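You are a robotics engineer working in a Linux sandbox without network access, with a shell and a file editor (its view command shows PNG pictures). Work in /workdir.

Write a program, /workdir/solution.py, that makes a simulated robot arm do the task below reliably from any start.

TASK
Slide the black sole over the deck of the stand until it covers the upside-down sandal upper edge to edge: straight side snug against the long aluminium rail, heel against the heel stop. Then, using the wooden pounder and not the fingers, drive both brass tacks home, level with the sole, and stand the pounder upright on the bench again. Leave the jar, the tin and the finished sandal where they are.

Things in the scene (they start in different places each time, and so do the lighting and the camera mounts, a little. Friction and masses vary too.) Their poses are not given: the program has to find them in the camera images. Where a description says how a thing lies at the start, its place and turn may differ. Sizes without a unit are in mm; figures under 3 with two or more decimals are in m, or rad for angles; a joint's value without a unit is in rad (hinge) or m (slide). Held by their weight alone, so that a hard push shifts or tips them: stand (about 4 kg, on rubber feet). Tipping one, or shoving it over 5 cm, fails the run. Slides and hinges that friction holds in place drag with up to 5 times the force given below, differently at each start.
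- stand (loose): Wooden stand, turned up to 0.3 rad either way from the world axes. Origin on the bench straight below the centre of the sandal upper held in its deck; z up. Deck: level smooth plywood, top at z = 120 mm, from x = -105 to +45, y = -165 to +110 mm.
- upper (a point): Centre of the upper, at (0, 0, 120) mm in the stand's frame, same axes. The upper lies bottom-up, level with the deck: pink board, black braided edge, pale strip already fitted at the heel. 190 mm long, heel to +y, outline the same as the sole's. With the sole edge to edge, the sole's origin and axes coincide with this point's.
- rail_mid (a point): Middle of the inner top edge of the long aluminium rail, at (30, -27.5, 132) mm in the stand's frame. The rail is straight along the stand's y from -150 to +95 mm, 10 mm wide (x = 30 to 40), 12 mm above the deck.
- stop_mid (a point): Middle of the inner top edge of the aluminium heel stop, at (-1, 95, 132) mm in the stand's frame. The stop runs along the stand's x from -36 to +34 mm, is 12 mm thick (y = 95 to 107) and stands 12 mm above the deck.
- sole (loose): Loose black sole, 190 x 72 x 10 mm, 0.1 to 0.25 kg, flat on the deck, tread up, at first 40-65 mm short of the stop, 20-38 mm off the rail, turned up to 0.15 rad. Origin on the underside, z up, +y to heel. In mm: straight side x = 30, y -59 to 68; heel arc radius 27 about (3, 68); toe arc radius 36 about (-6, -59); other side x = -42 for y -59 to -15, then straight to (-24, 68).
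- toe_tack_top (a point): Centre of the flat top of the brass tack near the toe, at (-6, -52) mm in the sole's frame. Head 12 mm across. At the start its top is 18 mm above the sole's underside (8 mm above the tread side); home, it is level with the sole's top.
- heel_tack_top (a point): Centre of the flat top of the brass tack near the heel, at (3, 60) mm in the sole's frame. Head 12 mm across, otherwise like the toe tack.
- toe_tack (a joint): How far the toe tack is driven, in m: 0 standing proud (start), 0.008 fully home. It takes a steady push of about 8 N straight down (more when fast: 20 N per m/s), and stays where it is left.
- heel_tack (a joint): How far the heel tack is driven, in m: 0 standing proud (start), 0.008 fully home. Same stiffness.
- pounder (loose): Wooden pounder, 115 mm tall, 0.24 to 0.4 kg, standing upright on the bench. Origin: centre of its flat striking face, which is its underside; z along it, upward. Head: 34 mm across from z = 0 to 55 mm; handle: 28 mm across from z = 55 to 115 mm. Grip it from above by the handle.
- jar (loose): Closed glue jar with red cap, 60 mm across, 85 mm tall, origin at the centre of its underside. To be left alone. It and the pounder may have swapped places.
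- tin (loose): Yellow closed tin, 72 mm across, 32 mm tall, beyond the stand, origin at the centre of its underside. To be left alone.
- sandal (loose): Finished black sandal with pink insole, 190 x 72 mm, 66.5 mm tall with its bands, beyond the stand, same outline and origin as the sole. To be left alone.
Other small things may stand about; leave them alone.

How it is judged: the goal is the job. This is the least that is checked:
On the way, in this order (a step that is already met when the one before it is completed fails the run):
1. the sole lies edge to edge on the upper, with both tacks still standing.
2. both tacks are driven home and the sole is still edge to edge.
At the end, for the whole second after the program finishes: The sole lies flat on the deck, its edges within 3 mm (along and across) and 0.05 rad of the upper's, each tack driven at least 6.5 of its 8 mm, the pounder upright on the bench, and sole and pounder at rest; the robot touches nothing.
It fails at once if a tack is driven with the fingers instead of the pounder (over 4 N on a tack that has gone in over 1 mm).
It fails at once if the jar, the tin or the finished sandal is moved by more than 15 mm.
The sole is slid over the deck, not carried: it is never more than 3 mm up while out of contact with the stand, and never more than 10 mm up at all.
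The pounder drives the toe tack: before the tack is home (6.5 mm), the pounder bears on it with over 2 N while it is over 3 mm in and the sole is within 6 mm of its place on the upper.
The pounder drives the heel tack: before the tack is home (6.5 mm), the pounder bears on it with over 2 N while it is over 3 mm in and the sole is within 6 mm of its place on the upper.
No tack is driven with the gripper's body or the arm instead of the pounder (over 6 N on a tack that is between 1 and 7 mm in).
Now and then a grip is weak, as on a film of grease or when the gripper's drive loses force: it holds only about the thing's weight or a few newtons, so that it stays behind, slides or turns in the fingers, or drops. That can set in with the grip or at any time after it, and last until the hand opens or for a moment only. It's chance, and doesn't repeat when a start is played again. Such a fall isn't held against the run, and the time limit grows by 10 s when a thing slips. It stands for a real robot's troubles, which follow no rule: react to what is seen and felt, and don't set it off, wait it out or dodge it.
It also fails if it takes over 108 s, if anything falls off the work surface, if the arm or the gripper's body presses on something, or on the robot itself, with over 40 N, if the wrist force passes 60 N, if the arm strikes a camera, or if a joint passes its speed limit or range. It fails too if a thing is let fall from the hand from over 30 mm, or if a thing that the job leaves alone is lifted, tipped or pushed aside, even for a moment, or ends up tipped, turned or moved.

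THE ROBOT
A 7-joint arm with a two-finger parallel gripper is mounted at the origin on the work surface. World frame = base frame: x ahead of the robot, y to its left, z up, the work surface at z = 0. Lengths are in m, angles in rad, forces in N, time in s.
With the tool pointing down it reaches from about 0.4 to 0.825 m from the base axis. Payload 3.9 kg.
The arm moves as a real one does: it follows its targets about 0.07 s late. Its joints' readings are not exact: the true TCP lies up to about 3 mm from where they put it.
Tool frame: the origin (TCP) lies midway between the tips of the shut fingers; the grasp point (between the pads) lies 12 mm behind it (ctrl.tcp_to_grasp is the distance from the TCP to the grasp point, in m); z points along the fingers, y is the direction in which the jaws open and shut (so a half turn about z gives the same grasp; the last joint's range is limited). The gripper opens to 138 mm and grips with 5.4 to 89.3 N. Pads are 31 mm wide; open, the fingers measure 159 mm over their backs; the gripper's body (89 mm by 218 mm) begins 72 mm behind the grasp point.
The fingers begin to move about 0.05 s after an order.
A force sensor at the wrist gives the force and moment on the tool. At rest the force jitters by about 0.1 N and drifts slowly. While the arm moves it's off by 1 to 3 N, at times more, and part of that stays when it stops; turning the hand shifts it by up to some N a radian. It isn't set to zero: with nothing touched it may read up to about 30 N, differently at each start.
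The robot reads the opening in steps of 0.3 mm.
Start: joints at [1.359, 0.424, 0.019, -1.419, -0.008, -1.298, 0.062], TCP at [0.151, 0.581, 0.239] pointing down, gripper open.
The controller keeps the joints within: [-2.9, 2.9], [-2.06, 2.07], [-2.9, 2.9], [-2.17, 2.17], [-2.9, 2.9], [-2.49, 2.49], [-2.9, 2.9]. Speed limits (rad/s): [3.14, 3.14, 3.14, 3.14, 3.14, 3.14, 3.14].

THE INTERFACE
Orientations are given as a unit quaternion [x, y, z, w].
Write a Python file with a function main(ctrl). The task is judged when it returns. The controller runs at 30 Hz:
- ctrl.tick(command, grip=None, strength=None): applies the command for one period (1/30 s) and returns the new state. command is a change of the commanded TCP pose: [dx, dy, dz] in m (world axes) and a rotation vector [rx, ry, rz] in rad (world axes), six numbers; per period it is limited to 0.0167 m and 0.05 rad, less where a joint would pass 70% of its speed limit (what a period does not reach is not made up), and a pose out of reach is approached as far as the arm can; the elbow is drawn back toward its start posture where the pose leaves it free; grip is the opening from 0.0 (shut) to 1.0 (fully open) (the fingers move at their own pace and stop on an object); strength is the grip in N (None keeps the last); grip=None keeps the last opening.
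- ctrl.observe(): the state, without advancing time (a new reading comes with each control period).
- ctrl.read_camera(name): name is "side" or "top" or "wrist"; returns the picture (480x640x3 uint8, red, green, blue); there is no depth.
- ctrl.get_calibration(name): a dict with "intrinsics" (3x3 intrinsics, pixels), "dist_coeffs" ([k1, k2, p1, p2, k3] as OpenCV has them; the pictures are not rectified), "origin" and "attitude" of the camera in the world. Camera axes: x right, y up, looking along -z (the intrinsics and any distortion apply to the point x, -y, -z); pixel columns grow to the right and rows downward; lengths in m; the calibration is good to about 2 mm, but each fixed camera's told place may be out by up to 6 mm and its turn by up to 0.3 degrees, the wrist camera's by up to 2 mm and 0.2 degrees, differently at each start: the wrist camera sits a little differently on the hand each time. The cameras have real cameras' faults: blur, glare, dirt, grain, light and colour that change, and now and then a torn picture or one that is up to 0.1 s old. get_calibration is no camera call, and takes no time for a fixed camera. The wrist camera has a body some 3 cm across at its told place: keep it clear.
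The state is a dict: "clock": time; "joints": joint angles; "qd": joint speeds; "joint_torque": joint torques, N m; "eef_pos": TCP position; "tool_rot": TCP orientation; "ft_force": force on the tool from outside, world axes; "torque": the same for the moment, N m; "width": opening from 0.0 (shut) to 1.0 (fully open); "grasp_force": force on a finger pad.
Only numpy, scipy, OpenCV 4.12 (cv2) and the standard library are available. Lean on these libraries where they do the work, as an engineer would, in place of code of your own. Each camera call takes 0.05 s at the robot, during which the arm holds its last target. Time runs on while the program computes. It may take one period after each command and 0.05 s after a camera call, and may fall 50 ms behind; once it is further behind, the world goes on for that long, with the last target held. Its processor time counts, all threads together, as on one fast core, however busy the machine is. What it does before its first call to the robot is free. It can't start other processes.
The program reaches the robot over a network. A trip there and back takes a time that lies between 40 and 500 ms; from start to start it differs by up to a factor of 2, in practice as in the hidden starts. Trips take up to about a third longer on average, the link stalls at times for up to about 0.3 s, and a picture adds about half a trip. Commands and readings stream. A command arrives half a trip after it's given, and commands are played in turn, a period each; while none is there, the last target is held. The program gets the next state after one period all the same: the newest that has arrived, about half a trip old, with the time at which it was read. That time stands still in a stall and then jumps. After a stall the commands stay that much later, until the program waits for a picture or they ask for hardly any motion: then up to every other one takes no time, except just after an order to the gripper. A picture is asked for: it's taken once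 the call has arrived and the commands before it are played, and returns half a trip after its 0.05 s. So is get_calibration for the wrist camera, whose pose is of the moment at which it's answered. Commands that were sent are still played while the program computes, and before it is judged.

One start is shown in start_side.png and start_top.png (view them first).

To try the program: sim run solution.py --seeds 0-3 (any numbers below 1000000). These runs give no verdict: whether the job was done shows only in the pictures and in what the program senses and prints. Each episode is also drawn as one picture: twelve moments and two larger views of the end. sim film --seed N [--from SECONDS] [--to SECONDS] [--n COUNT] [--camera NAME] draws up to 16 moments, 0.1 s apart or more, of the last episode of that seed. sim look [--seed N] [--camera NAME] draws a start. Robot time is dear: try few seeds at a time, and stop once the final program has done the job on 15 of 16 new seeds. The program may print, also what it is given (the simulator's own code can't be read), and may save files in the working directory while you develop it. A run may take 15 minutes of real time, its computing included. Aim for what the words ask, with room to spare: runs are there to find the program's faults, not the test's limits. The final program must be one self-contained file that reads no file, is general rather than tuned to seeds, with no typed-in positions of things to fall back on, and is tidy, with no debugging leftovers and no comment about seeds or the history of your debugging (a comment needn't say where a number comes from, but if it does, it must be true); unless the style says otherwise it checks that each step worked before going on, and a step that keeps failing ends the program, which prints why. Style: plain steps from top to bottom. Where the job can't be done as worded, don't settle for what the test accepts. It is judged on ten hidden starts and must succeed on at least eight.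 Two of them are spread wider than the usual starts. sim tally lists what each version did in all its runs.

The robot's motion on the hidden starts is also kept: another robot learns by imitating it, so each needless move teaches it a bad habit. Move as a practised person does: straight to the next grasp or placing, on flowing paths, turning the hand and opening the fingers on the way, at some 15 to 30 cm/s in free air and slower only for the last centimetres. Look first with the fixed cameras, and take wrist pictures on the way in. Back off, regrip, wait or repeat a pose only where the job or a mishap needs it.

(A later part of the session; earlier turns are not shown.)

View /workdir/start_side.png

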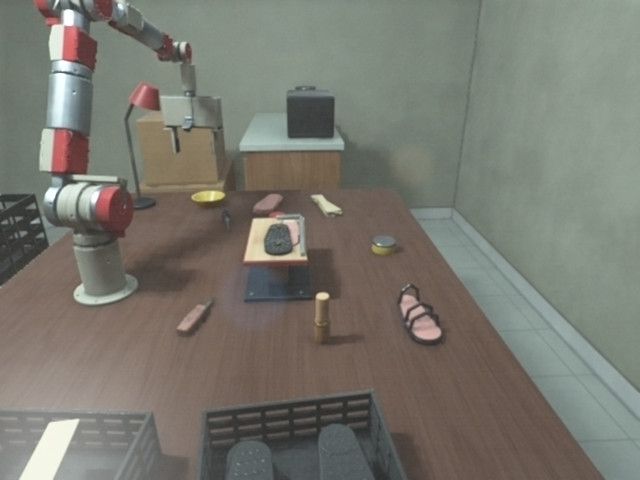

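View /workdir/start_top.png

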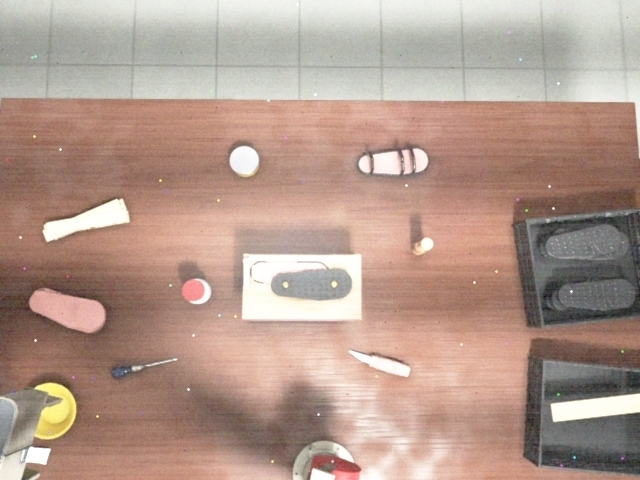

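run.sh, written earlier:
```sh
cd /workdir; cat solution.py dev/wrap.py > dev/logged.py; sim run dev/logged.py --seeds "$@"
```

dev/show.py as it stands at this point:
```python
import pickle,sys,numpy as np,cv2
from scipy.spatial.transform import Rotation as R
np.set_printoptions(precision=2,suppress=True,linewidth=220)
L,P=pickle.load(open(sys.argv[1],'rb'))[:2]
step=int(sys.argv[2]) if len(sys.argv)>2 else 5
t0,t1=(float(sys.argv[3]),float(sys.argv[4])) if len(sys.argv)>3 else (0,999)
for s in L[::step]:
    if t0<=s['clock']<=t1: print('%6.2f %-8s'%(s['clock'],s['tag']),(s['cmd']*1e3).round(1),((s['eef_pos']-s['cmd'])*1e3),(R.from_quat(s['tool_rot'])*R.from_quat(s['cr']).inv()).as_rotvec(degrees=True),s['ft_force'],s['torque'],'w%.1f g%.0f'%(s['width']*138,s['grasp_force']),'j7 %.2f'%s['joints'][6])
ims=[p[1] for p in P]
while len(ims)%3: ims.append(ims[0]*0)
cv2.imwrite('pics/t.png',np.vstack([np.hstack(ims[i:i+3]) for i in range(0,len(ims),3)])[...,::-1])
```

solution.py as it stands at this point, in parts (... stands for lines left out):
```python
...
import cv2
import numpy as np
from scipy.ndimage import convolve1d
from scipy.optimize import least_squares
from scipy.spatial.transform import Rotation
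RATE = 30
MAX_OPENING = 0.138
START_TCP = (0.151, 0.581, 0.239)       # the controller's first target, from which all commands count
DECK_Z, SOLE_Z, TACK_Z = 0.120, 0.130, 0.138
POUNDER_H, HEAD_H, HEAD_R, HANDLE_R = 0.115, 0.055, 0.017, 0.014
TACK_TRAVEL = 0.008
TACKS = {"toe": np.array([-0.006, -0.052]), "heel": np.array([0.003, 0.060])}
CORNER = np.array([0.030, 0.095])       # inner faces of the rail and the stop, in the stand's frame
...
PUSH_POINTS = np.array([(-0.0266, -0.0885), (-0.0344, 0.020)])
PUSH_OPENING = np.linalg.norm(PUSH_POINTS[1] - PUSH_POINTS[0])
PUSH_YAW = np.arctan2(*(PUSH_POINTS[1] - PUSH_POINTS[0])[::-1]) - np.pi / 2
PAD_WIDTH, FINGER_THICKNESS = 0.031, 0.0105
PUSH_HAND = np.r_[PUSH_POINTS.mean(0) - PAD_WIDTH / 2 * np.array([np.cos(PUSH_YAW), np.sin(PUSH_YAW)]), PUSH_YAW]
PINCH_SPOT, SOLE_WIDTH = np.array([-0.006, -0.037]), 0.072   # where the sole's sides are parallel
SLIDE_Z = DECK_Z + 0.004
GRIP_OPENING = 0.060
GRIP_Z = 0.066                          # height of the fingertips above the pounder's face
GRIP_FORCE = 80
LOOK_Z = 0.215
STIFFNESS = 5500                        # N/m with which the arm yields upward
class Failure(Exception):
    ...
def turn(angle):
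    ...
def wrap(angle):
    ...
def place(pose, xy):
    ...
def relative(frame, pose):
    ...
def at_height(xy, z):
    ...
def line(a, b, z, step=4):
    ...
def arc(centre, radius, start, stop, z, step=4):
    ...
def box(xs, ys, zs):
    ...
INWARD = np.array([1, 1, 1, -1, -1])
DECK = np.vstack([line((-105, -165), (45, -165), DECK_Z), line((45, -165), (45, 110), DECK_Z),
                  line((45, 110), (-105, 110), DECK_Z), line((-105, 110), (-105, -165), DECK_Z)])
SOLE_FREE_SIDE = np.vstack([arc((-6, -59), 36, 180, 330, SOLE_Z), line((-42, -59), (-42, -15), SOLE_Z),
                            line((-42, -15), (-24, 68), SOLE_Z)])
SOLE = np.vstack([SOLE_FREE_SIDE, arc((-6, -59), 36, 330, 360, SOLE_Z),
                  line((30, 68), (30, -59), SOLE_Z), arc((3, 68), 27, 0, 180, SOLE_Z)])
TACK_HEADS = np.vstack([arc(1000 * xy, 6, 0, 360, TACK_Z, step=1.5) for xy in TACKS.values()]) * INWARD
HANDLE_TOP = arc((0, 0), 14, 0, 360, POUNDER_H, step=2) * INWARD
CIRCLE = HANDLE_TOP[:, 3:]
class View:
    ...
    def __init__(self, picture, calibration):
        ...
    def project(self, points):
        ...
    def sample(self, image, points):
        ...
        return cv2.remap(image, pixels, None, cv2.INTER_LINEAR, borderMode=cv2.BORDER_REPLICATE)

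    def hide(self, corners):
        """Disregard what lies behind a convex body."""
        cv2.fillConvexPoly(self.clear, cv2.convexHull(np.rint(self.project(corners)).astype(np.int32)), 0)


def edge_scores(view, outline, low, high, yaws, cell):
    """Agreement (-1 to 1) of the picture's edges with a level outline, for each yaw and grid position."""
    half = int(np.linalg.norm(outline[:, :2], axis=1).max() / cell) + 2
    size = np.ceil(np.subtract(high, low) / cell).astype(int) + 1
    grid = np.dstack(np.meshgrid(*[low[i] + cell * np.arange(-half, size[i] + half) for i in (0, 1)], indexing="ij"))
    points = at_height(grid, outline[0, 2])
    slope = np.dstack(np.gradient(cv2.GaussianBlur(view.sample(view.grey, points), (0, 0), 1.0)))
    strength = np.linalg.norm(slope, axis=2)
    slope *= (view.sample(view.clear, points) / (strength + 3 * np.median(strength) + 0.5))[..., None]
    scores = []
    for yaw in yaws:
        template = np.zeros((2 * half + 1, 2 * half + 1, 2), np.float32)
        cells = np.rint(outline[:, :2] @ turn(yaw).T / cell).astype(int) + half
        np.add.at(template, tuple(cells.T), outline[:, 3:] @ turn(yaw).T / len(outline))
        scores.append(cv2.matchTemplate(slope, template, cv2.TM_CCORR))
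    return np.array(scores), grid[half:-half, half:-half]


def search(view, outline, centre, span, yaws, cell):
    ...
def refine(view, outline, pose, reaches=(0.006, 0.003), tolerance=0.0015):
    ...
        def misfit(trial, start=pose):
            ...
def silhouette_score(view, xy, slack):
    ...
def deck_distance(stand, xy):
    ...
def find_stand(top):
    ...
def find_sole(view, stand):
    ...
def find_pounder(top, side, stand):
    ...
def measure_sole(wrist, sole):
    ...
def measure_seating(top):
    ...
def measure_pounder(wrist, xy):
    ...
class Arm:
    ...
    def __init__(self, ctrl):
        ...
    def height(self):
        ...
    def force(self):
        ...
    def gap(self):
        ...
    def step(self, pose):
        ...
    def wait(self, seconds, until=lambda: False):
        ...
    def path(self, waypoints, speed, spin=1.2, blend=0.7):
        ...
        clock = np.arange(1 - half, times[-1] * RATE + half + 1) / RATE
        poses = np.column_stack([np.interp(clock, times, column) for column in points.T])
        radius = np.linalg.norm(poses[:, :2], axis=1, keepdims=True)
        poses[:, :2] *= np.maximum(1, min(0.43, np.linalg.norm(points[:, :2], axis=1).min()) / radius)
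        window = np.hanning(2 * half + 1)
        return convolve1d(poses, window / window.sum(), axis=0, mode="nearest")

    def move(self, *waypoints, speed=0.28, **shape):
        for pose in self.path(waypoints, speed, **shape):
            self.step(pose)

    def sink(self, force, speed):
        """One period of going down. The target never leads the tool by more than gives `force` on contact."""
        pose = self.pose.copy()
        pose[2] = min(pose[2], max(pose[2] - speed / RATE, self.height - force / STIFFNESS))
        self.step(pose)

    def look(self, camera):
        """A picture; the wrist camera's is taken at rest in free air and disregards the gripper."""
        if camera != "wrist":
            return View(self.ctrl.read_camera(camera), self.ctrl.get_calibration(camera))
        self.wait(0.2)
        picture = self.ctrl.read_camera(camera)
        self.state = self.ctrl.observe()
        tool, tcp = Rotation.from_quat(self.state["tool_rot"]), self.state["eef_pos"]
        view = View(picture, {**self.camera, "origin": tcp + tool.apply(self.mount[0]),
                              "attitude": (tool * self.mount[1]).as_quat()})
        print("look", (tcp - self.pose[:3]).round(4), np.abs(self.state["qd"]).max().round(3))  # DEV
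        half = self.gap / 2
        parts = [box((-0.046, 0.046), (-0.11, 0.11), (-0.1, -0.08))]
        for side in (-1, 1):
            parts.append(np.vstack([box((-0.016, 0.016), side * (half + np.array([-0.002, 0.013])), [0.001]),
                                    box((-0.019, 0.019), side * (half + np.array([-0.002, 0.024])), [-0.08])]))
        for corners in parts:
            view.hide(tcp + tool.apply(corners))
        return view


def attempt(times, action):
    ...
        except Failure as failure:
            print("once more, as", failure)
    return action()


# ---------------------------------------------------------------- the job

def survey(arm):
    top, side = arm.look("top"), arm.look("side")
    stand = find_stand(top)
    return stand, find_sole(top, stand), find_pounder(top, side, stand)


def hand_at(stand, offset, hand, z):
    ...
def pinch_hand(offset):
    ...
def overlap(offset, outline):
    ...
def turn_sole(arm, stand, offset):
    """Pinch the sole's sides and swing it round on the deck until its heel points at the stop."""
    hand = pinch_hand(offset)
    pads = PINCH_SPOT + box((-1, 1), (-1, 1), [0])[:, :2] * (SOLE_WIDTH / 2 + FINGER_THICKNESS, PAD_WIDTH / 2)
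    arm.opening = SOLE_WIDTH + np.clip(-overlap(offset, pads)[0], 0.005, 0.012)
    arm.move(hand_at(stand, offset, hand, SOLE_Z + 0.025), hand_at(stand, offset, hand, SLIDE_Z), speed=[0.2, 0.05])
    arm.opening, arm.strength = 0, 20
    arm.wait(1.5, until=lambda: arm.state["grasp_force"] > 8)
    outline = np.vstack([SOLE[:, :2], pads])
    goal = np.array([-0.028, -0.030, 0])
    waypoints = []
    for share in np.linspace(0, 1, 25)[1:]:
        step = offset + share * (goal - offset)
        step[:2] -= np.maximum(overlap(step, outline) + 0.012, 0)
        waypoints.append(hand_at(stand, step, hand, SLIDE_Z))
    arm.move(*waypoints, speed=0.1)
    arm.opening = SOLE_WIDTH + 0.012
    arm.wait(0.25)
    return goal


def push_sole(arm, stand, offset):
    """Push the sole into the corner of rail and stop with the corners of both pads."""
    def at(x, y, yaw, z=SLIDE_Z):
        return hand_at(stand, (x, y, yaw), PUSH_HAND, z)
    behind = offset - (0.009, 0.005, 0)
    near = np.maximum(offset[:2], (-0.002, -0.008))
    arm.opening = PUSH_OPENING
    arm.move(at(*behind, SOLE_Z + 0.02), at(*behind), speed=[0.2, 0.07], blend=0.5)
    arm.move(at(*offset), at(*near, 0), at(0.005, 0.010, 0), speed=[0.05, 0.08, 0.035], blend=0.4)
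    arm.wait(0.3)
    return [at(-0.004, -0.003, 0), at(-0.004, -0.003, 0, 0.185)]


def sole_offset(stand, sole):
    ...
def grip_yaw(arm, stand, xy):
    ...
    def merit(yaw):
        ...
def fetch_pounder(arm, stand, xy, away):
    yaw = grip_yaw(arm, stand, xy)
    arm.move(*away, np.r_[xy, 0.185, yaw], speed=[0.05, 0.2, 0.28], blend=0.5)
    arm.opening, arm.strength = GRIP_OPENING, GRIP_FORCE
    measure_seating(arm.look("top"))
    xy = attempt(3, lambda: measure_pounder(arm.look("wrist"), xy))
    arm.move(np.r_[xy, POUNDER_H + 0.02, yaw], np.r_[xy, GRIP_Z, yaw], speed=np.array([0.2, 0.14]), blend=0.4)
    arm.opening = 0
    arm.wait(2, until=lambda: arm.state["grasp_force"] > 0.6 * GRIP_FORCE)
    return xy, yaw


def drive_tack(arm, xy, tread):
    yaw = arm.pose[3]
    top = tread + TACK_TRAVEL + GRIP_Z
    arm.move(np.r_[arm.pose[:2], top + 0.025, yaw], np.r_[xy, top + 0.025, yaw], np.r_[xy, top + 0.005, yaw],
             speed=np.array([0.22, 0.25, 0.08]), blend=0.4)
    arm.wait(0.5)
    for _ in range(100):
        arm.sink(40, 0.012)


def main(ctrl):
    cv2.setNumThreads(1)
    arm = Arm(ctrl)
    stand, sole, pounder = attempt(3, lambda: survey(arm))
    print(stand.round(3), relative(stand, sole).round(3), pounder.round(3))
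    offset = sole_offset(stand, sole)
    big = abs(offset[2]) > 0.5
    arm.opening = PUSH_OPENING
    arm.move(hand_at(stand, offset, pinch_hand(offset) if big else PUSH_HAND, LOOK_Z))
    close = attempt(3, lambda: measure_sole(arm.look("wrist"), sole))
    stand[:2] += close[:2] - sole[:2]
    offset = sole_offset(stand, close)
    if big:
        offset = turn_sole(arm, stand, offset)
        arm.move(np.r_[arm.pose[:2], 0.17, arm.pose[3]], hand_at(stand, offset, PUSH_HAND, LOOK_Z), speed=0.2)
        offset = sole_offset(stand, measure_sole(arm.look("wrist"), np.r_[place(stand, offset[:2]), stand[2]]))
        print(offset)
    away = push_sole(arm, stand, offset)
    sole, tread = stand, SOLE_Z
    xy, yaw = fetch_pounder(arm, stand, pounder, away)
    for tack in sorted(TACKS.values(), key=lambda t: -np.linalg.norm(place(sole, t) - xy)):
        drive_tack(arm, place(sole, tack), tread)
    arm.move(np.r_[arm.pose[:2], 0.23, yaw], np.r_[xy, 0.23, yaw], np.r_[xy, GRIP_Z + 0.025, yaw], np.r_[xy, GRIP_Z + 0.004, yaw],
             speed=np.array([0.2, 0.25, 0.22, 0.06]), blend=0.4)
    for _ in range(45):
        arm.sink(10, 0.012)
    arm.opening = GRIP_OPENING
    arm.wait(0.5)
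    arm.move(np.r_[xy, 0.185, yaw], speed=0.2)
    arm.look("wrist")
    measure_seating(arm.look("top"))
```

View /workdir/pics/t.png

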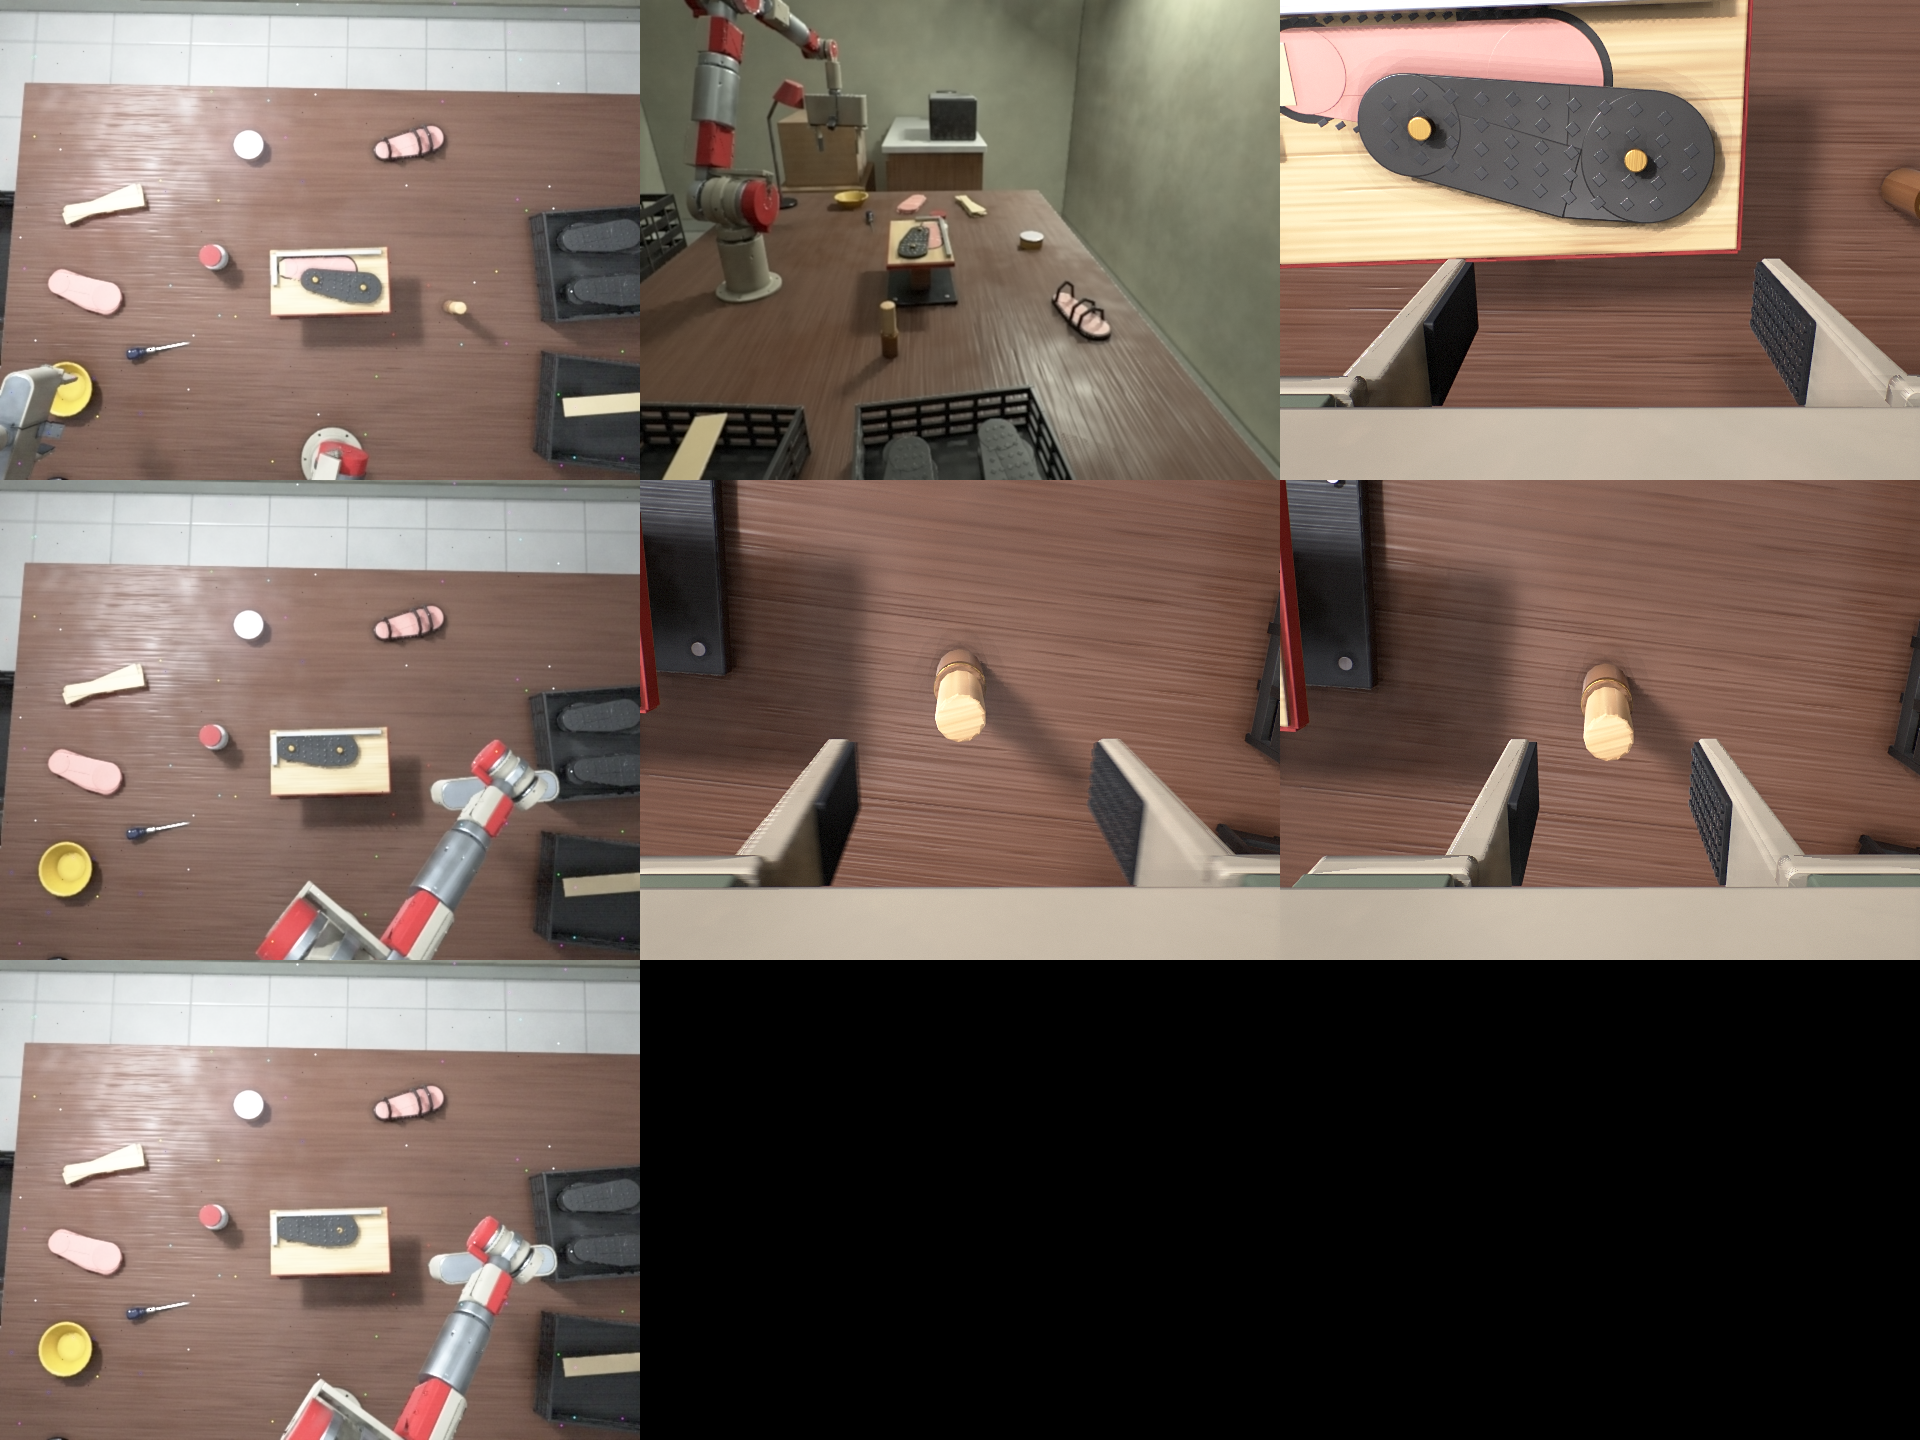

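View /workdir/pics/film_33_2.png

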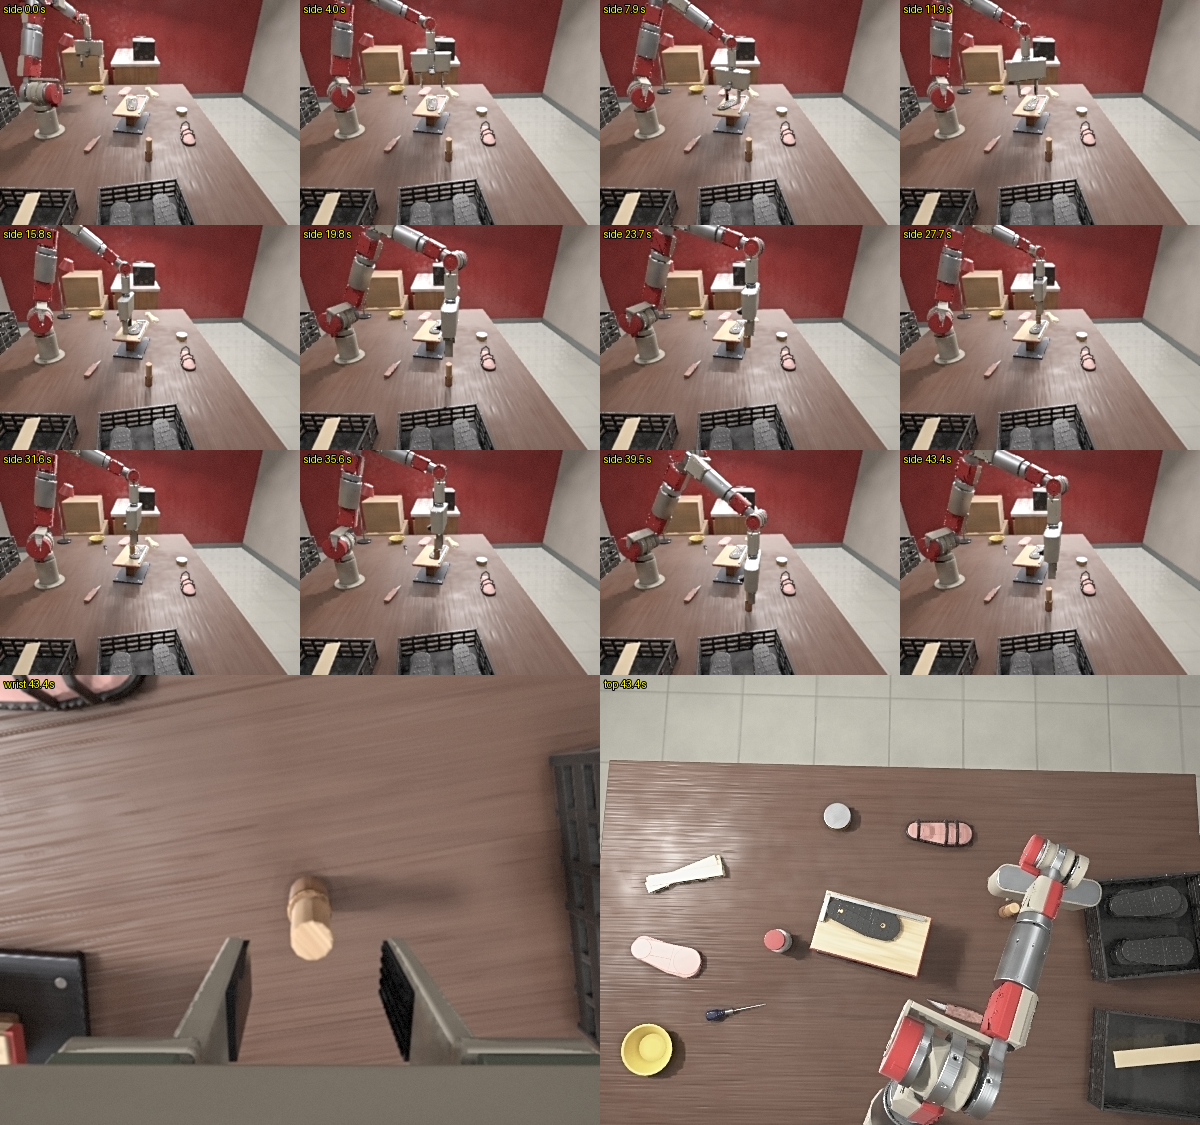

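```bash
cd /workdir; cat > dev/lib.py <<'E'
import sys;sys.path.insert(0,'.')
from solution import *
import pickle,glob
np.set_printoptions(precision=4,suppress=True,linewidth=200)
def draw(im,v,outl,pose,col,k=1,off=0):
    for u in v.project(at_height(place(pose,outl[:,:2]),outl[:,2])): cv2.circle(im,tuple(np.rint((u-off+.5)*k-.5).astype(int)),1,col,-1)
def wview(p,cal):
    s=p[3];tool=Rotation.from_quat(s['tool_rot'])
    m=Rotation.from_matrix(np.array([[3.59065935e-04,-9.60905505e-01,-2.76876291e-01],[9.99999798e-01,4.90161693e-04,-4.04271549e-04],[5.24180909e-04,-2.76876090e-01,9.60905487e-01]])*[1,-1,-1])
    return View(p[1],{**p[2],'origin':s['eef_pos']+tool.apply([0.08178,-0.0067,-0.17965]),'attitude':(tool*m).as_quat()})
E
cat > dev/t6.py <<'E'
from lib import *
o=[]
for f in ('data/r_588114057.pkl','data/r_576507703.pkl'):
    L,P,cal=pickle.load(open(f,'rb')); p=P[-3]; v=wview(p,cal); xy=p[3]['eef_pos'][:2]
    (sc,),g=edge_scores(v,HANDLE_TOP,xy-.045,xy+.045,[0],.001)
    pose,s=search(v,HANDLE_TOP,xy,.045,[0],.001); print(pose[:2]-xy,s)
    off=np.array([260,150]); im=cv2.resize(p[1][150:290,260:380],None,fx=4,fy=4); draw(im,v,HANDLE_TOP,pose,(0,255,0),4,off)
    o+=[im,cv2.resize(np.dstack([np.clip(sc*300,0,255).astype(np.uint8)]*3),(560,560))]
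cv2.imwrite('pics/t.png',np.hstack(o)[...,::-1])
E
python3 dev/t6.py
```

View /workdir/pics/t.png

```text
[-0.004  0.005] 0.5925348
[-0.002  0.005] 0.73189354
```

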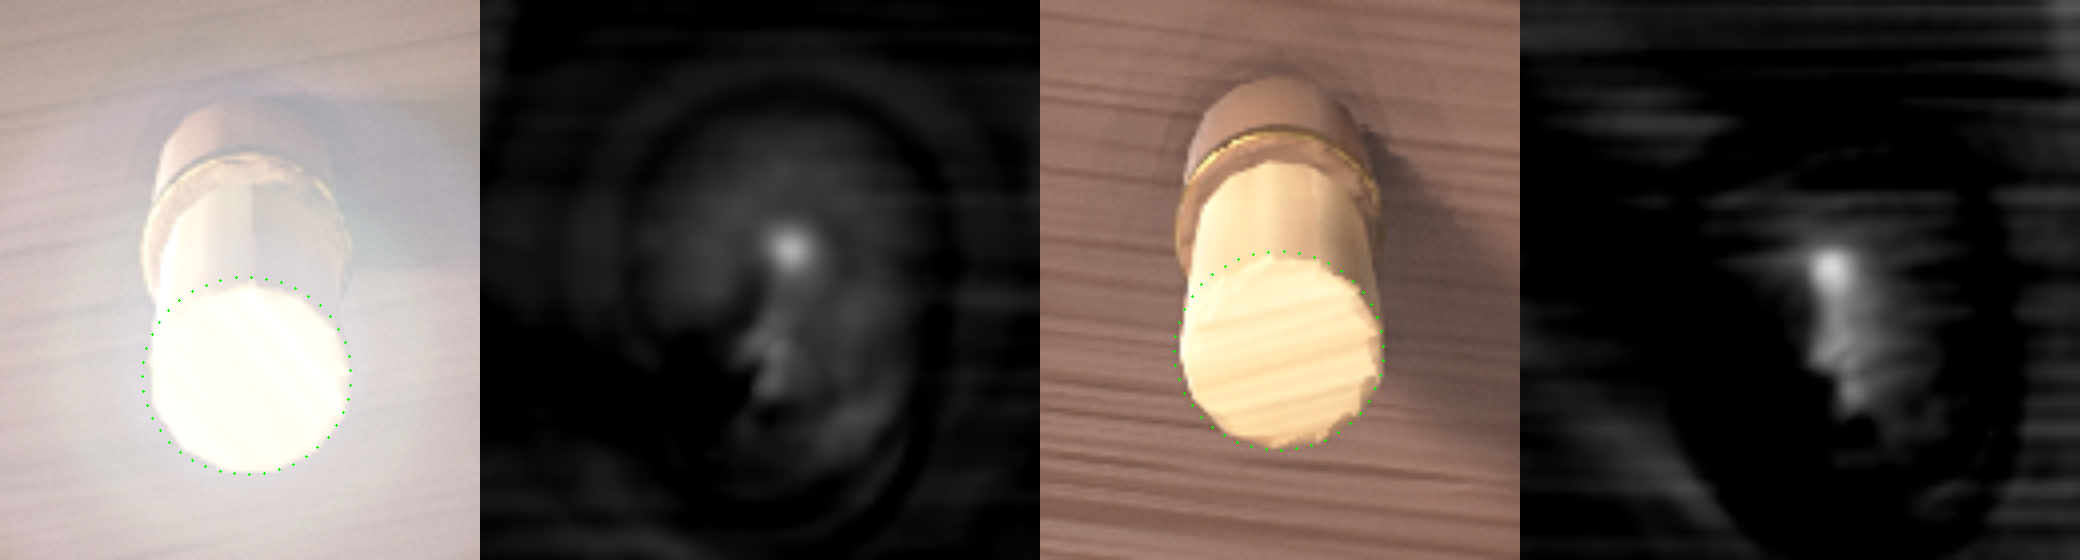

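```bash
cd /workdir; cat >> dev/lib.py <<'E'
class Fake:
    def __init__(s,p): s.p=p
    def read_camera(s,n): return s.p[1]
    def observe(s): return s.p[3]
    def tick(s,*a,**k): return s.p[3]
    def get_calibration(s,n):
        v=wview(s.p,None); return {**s.p[2],'origin':v.origin,'attitude':Rotation.from_matrix(v.axes*[1,-1,-1]).as_quat()}
def rview(p): return Arm(Fake(p)).look('wrist')
E
cat > dev/t6.py <<'E'
from lib import *
o=[]
for f in ('data/r_588114057.pkl','data/r_576507703.pkl'):
    L,P,cal=pickle.load(open(f,'rb')); p=P[-3]; v=rview(p); xy=p[3]['eef_pos'][:2]
    for d in (0,.0003,.0006,-.001): 
        pose,s=search(v,HANDLE_TOP,xy+d,.045,[0],.001); print(pose[:2]-xy,s, refine(v,HANDLE_TOP,pose,(.003,.002)))
    o+=[(p[1]*(.5+.5*v.clear[...,None])).astype(np.uint8)]
cv2.imwrite('pics/t.png',np.hstack(o)[...,::-1])
E
python3 dev/t6.py
```

View /workdir/pics/t.png

```text
bearings 20.5 [ 0.0818 -0.0067 -0.1797]
look [ 0.3904 -0.8631 -0.0549] 0.017
[0.012 0.003] 0.33267742 (array([ 0.5536, -0.2798,  0.    ]), np.float64(0.6511627906976745))
[0.0123 0.0023] 0.33351088 (array([ 0.5536, -0.2798,  0.    ]), np.float64(0.6511627906976745))
[0.0116 0.0026] 0.3327995 (array([ 0.5536, -0.2798, -0.    ]), np.float64(0.6511627906976745))
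[0.012 0.003] 0.33314544 (array([ 0.5536, -0.2798,  0.    ]), np.float64(0.6511627906976745))
bearings 11.3417 [ 0.0818 -0.0067 -0.1797]
look [ 0.2341 -0.8741 -0.0547] 0.012
[0.01  0.007] 0.48976517 (array([ 0.3954, -0.2885, -0.    ]), np.float64(0.4883720930232558))
[0.0103 0.0063] 0.48502553 (array([ 0.3946, -0.2871, -0.    ]), np.float64(0.5348837209302325))
[0.0106 0.0066] 0.49073717 (array([ 0.3954, -0.2886,  0.    ]), np.float64(0.46511627906976744))
[0.01  0.007] 0.4892349 (array([ 0.3954, -0.2885, -0.    ]), np.float64(0.4883720930232558))
```

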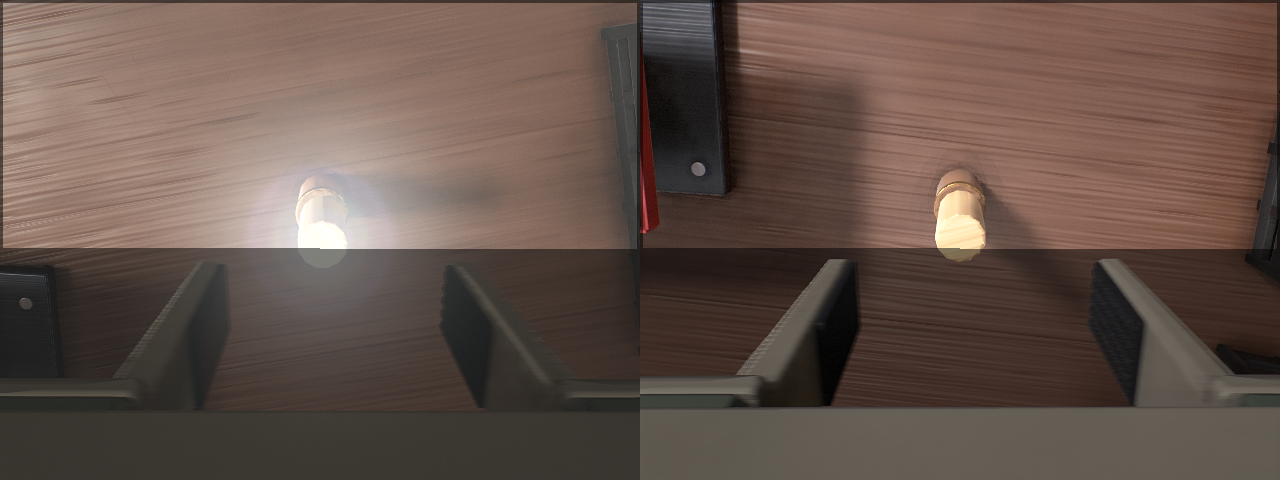

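```bash
cd /workdir; python3 - <<'E'
s=open('solution.py').read()
s=s.replace('''        parts = [box((-0.046, 0.046), (-0.11, 0.11), (-0.1, -0.08))]
        for side in (-1, 1):
            parts.append(np.vstack([box((-0.016, 0.016), side * (half + np.array([-0.002, 0.013])), [0.001]),
                                    box((-0.019, 0.019), side * (half + np.array([-0.002, 0.024])), [-0.08])]))
        for corners in parts:
            view.hide(tcp + tool.apply(corners))
''','''        view.clear[GRIPPER_ROW:] = 0
        for side in (-1, 1):
            finger = np.vstack([box((-0.016, 0.016), side * (half + np.array([0, 0.012])), [0]),
                                box((-0.016, 0.016), side * (half + np.array([0, 0.02])), [-0.08])])
            view.hide(tcp + tool.apply(finger))
''')
s=s.replace("LOOK_Z =","GRIPPER_ROW = 400                       # the gripper's body fills the wrist picture below this row\nLOOK_Z =")
s=s.replace('''    def move(self, *waypoints, speed=0.28, **shape):
        for pose in self.path(waypoints, speed, **shape):
''','''    def move(self, *waypoints, speed=0.28, opening=None, **shape):
        """Follow a path. A new opening is taken on the way, as soon as the fingers are above everything."""
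        for pose in self.path(waypoints, speed, **shape):
            if opening is not None and pose[2] > TACK_Z + 0.015:
                self.opening = opening
''')
s=s.replace('''    arm = Arm(ctrl)
    stand, sole, pounder = attempt(3, lambda: survey(arm))''','''    stand, sole, pounder = attempt(3, lambda: survey(ctrl))
    arm = Arm(ctrl)''')
s=s.replace('''def survey(arm):
    top, side = arm.look("top"), arm.look("side")''','''def survey(ctrl):
    top, side = fixed_view(ctrl, "top"), fixed_view(ctrl, "side")''')
s=s.replace('''def edge_scores(''','''def fixed_view(ctrl, camera):
    return View(ctrl.read_camera(camera), ctrl.get_calibration(camera))


def edge_scores(''')
s=s.replace('''    def look(self, camera):
        """A picture; the wrist camera's is taken at rest in free air and disregards the gripper."""
        if camera != "wrist":
            return View(self.ctrl.read_camera(camera), self.ctrl.get_calibration(camera))
        self.wait(0.2)
        picture = self.ctrl.read_camera(camera)''','''    def look(self):
        """A wrist picture, taken at rest, in which the gripper is disregarded."""
        self.wait(0.15)
        picture = self.ctrl.read_camera("wrist")''').replace('look("wrist")','look()').replace('arm.look("top")','fixed_view(arm.ctrl, "top")')
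s=s.replace('''    arm.move(at(*behind, SOLE_Z + 0.02), at(*behind), speed=[0.2, 0.07], blend=0.5)
    arm.move(at(*offset), at(*near, 0), at(0.005, 0.010, 0), speed=[0.05, 0.08, 0.035], blend=0.4)
    arm.wait(0.3)
''','''    free = arm.force
    arm.move(at(*behind, SOLE_Z + 0.02), at(*behind), at(*offset), at(*near, 0), at(0.004, 0.009, 0),
             speed=[0.2, 0.07, 0.035, 0.08, 0.035], blend=0.4)

    def seated():
        return (free - arm.force)[:2] @ turn(stand[2]) @ (0.6, 0.8) > 4
    if not arm.wait(0.8, until=seated):
        print("further")  # DEV
        arm.move(at(0.007, 0.016, 0), speed=0.025, blend=0.3)
        arm.wait(0.8, until=seated)
''')
s=s.replace("waypoints.append(hand_at(stand, step, hand, SLIDE_Z))","waypoints.append(hand_at(stand, step, hand, SLIDE_Z - 0.0005))")
s=s.replace('''speed=[0.05, 0.2, 0.28], blend=0.5)
    arm.opening, arm.strength = GRIP_OPENING, GRIP_FORCE''','''speed=[0.05, 0.2, 0.28], opening=GRIP_OPENING, blend=0.5)
    arm.strength = GRIP_FORCE''')
a=s.index('def drive_tack'); b=s.index('def main')
s=s[:a]+'''def drive_tack(arm, free):
    """Press straight down until the tack has gone its full way and stops."""
    limit, contact, trace = 24, None, []
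    for _ in range(8 * RATE):
        arm.sink(limit, 0.018)
        push, clock = arm.force[2] - free, arm.state["clock"]
        if contact is None:
            if push < 5:
                continue
            contact = arm.height
        depth = contact - arm.height
        trace.append((clock, depth, push))
        earlier = [d for t, d, _ in trace if t < clock - 0.15]
        stopped = bool(earlier) and depth - earlier[-1] < 0.0003
        if stopped and depth > 0.0068:
            print("tack", round(contact, 4), round(depth, 4), np.median([f for _, d, f in trace if 0.002 < d < 0.006]).round(1), push.round(1), arm.force.round(1))  # DEV
            return
        if push > limit - 10 and push < 44:
            limit = min(limit + 20 / RATE, 50)
    raise Failure("a tack does not go in")


'''+s[b:]
a=s.index('    for tack in sorted')
s=s[:a]+'''    first, second = sorted((place(stand, t) for t in TACKS.values()), key=lambda t: np.linalg.norm(t - xy))
    top = TACK_Z + GRIP_Z
    arm.move(np.r_[xy, top + 0.045, yaw], np.r_[first, top + 0.045, yaw], blend=0.6)
    arm.look()
    free = arm.force[2]
    arm.move(np.r_[first, top + 0.005, yaw], speed=0.12, blend=0.4)
    drive_tack(arm, free)
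    arm.move(np.r_[first, top + 0.015, yaw], np.r_[second, top + 0.015, yaw], np.r_[second, top + 0.005, yaw], speed=[0.12, 0.18, 0.05], blend=0.5)
    drive_tack(arm, free)
    arm.move(np.r_[second, top + 0.045, yaw], np.r_[xy, top + 0.045, yaw], np.r_[xy, GRIP_Z + 0.055, yaw], speed=[0.2, 0.28, 0.25], blend=0.6)
    arm.look()
    free = arm.force[2]
    arm.move(np.r_[xy, GRIP_Z + 0.003, yaw], speed=0.12, blend=0.4)
    for _ in range(60):
        arm.sink(14, 0.012)
        if arm.force[2] - free > 4:
            break
    arm.opening = GRIP_OPENING
    arm.wait(0.3)
    arm.move(np.r_[xy, 0.185, yaw], speed=0.2)
    measure_seating(fixed_view(ctrl, "top"))
    measure_pounder(arm.look(), xy)
'''
open('solution.py','w').write(s)
l=open('dev/lib.py').read().replace("look('wrist')","look()"); open('dev/lib.py','w').write(l)
E
sh dev/run.sh 4-11 | grep -v -e 'look \[' -e bearings
```

```text
seed 4: ran (34.08 s, 0.82 s of it while the program computed)
  peaks (forces smoothed over 0.04 s; joint_speed as a share of its limit): {'wrist_N': 12.21, 'joint_speed': 0.2}
  printed:
    [ 0.635  0.135 -0.257] [-0.044 -0.038  0.003] [0.416 0.424]
    sole fit 0.82 [0.0038 0.0001 0.0067]
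    seat [ 0.6355  0.1353 -0.2574] [ 0.001   0.0005 -0.0014] [ 0.0006 -0.0001  0.0039] [0.001  0.0002 0.0052] 0.96 0.9714285714285714
    pounder 0.68 0.98 0.78 [0.0006 0.0029]
    tack 0.2038 0.008 12.3 13.3 [-5.5  0.6  7. ]
    tack 0.2038 0.0072 12.3 12.2 [-5.9  2.8  6. ]
    seat [ 0.6354  0.1353 -0.2563] [ 0.0014  0.0009 -0.002 ] [-0.001  -0.0029 -0.0021] [ 0.0014  0.0006 -0.0016] 0.34 0.6095238095238096
    pounder 0.68 1.00 0.80 [0.0008 0.001 ]
    data/r_743087607.pkl
seed 5: ran (33.55 s, 0.82 s of it while the program computed)
  peaks (forces smoothed over 0.04 s; joint_speed as a share of its limit): {'wrist_N': 12.81, 'joint_speed': 0.2}
  printed:
    [ 0.647 -0.065 -0.132] [-0.036 -0.055 -0.133] [ 0.434 -0.37 ]
    sole fit 0.79 [ 0.0042  0.0013 -0.0029]
    seat [ 0.6474 -0.0648 -0.1328] [-0.0003 -0.0004  0.0149] [-0.0008  0.0003  0.0161] [-0.0012  0.0001  0.0206] 0.92 0.8952380952380953
    pounder 0.78 0.70 0.81 [ 0.0046 -0.0031]
    tack 0.2034 0.008 11.8 13.7 [ 0.9 -4.9  8.8]
    tack 0.2034 0.0074 11.8 12.1 [ 1.3 -5.1  7.2]
    seat [ 0.6474 -0.0648 -0.1327] [-0.0003 -0.0007  0.0154] [-0.0018  0.0005  0.0153] [-0.0015 -0.0001  0.0213] 0.34 0.7047619047619048
    pounder 0.79 0.81 0.82 [0.0011 0.001 ]
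    data/r_741691737.pkl
seed 6: ran (32.42 s, 0.83 s of it while the program computed)
  peaks (forces smoothed over 0.04 s; joint_speed as a share of its limit): {'wrist_N': 15.21, 'joint_speed': 0.2}
  printed:
    [ 0.605 -0.029 -0.071] [-0.018 -0.049 -0.038] [ 0.522 -0.314]
    sole fit 0.83 [ 0.0003  0.0048 -0.0168]
    seat [ 0.6049 -0.0284 -0.0718] [-0.     -0.0001  0.0269] [-0.002  -0.0001  0.0469] [-0.0015 -0.0004  0.0526] 0.94 0.9047619047619048
    pounder 0.72 1.00 0.44 [0.0008 0.0014]
    tack 0.2029 0.008 12.1 14.8 [-4.3  6.9 11.6]
    tack 0.2029 0.008 12.2 14.0 [-2.4  6.6 10.8]
    seat [ 0.605  -0.0283 -0.0705] [-0.0005  0.0005  0.0192] [-0.0018 -0.0007  0.0169] [-0.0016 -0.001   0.0548] 0.68 0.6476190476190476
    pounder 0.72 1.00 0.22 [0.0008 0.0003]
    data/r_740264483.pkl
seed 7: ran (31.24 s, 0.83 s of it while the program computed)
  peaks (forces smoothed over 0.04 s; joint_speed as a share of its limit): {'wrist_N': 16.86, 'joint_speed': 0.21}
  printed:
    [ 0.589 -0.001 -0.164] [-0.033 -0.044  0.095] [0.394 0.362]
    sole fit 0.78 [0.0017 0.0052 0.0043]
    seat [ 0.5893 -0.0007 -0.1642] [-0.0042  0.0003  0.0755] [-0.0026  0.0007  0.0563] [-0.0043  0.0001  0.0435] 0.94 0.638095238095238
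    pounder 0.73 0.81 0.88 [0.0017 0.0045]
    tack 0.2041 0.0081 12.7 16.6 [ 0.5 -4.  12.1]
    tack 0.2041 0.008 12.6 13.8 [-1.  -4.2  9.4]
    seat [ 0.5893 -0.0007 -0.1638] [-0.0042  0.      0.0727] [-0.0051 -0.      0.0727] [-0.0054 -0.0001  0.0715] 0.44 0.5047619047619047
    pounder 0.75 0.81 0.90 [-0.0004  0.0011]
    data/r_739274953.pkl
seed 8: ran (34.98 s, 0.83 s of it while the program computed)
  peaks (forces smoothed over 0.04 s; joint_speed as a share of its limit): {'wrist_N': 28.98, 'joint_speed': 0.22}
  printed:
    [ 0.509 -0.023  0.17 ] [-0.021 -0.054 -0.038] [ 0.342 -0.376]
    sole fit 0.80 [-0.0012  0.0037  0.0012]
    seat [ 0.5093 -0.0229  0.164 ] [ 0.0003 -0.002   0.0247] [-0.0023 -0.0022  0.0597] [-0.0022 -0.0024  0.0622] 0.98 0.9714285714285714
    pounder 0.82 1.00 -0.10 [0.0012 0.0041]
    tack 0.2041 0.0167 8.7 23.1 [-3.1  2.4 22.9]
    tack 0.1955 0.0081 11.8 13.5 [-1.6  1.  13.3]
    seat [ 0.5093 -0.0229  0.1638] [0.0007 0.0013 0.0043] [-0.0016 -0.0024  0.0387] [-0.002  -0.0024  0.0582] 0.62 0.8476190476190476
    pounder 0.81 1.00 -0.14 [-0.0008  0.    ]
    data/r_776406157.pkl
seed 9: ran (32.14 s, 0.81 s of it while the program computed)
  peaks (forces smoothed over 0.04 s; joint_speed as a share of its limit): {'wrist_N': 15.56, 'joint_speed': 0.23}
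  printed:
    [0.581 0.038 0.163] [-0.044 -0.018  0.282] [ 0.496 -0.346]
    sole fit 0.94 [-0.0074  0.0014 -0.0117]
    seat [0.5807 0.0386 0.1612] [-0.0013  0.0012  0.0063] [-0.0015  0.0024  0.0146] [-0.001   0.0019  0.0111] 0.98 0.9333333333333333
    pounder 0.65 0.91 0.85 [ 0.0054 -0.0343]
    tack 0.203 0.008 10.9 14.2 [-4.6 -1.2  6.4]
    tack 0.203 0.0072 11.5 11.3 [-4.4 -1.7  3.5]
    seat [0.5806 0.0386 0.1618] [-0.0012  0.0016  0.012 ] [-0.0026  0.0019  0.0042] [-0.0012  0.0017  0.018 ] 0.86 0.7047619047619048
    pounder 0.58 0.98 0.45 [0.0047 0.0016]
    data/r_769213236.pkl
seed 10: stopped at 32.02 s: the program stopped with an error, or used up its computing time (32.02 s, 0.58 s of it while the program computed)
  peaks (forces smoothed over 0.04 s; joint_speed as a share of its limit): {'wrist_N': 49.59, 'joint_speed': 0.36}
  printed:
    Traceback (most recent call last):
      File "/workdir/dev/logged.py", line 531, in main
        try: _main(s)
             ~~~~~^^^
      File "/workdir/dev/logged.py", line 497, in main
        drive_tack(arm, free)
        ~~~~~~~~~~^^^^^^^^^^^
      File "/workdir/dev/logged.py", line 468, in drive_tack
        raise Failure("a tack does not go in")
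    program.Failure: a tack does not go in
    [ 0.523 -0.054 -0.214] [-0.038 -0.024  3.031] [0.476 0.29 ]
    sole fit 0.83 [-0.0013  0.0011  0.0024]
    sole fit 0.83 [-0.0039  0.0034  0.0233]
    [-0.03256545 -0.02746455  0.02329028]
    seat [ 0.586   0.0084 -0.3563] [0.0006 0.0013 0.002 ] [ 0.003  -0.003   0.0064] [ 0.0012  0.001  -0.0124] 0.48 0.38095238095238093
    pounder 0.68 1.00 0.24 [-0.0033  0.0053]
    data/r_770008056.pkl
seed 11: stopped at 10.24 s: the program stopped with an error, or used up its computing time (10.24 s, 0.34 s of it while the program computed)
  peaks (forces smoothed over 0.04 s; joint_speed as a share of its limit): {'wrist_N': 12.56, 'joint_speed': 0.26}
  printed:
    Traceback (most recent call last):
      File "/workdir/dev/logged.py", line 531, in main
        try: _main(s)
             ~~~~~^^^
      File "/workdir/dev/logged.py", line 490, in main
        xy, yaw = fetch_pounder(arm, stand, pounder, away)
                  ~~~~~~~~~~~~~^^^^^^^^^^^^^^^^^^^^^^^^^^^
      File "/workdir/dev/logged.py", line 441, in fetch_pounder
        measure_seating(fixed_view(arm.ctrl, "top"))
        ~~~~~~~~~~~~~~~^^^^^^^^^^^^^^^^^^^^^^^^^^^^^
      File "/workdir/dev/logged.py", line 238, in measure_seating
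        stand = find_stand(top)
      File "/workdir/dev/logged.py", line 200, in find_stand
        raise Failure("the stand is not to be seen")
    program.Failure: the stand is not to be seen
    [ 0.55  -0.025 -0.279] [-0.033 -0.039 -0.118] [0.55  0.288]
    sole fit 0.81 [0.0043 0.0012 0.0051]
    data/r_754880202.pkl
seed 4 drawn, picture: /workdir/pics/film_41_4.png
seed 5 drawn, picture: /workdir/pics/film_41_5.png
seed 6 drawn, picture: /workdir/pics/film_41_6.png
seed 7 drawn, picture: /workdir/pics/film_41_7.png
seed 8 drawn, picture: /workdir/pics/film_41_8.png
seed 9 drawn, picture: /workdir/pics/film_41_9.png
seed 10 drawn, picture: /workdir/pics/film_41_10.png
seed 11 drawn, picture: /workdir/pics/film_41_11.png
8 run
```

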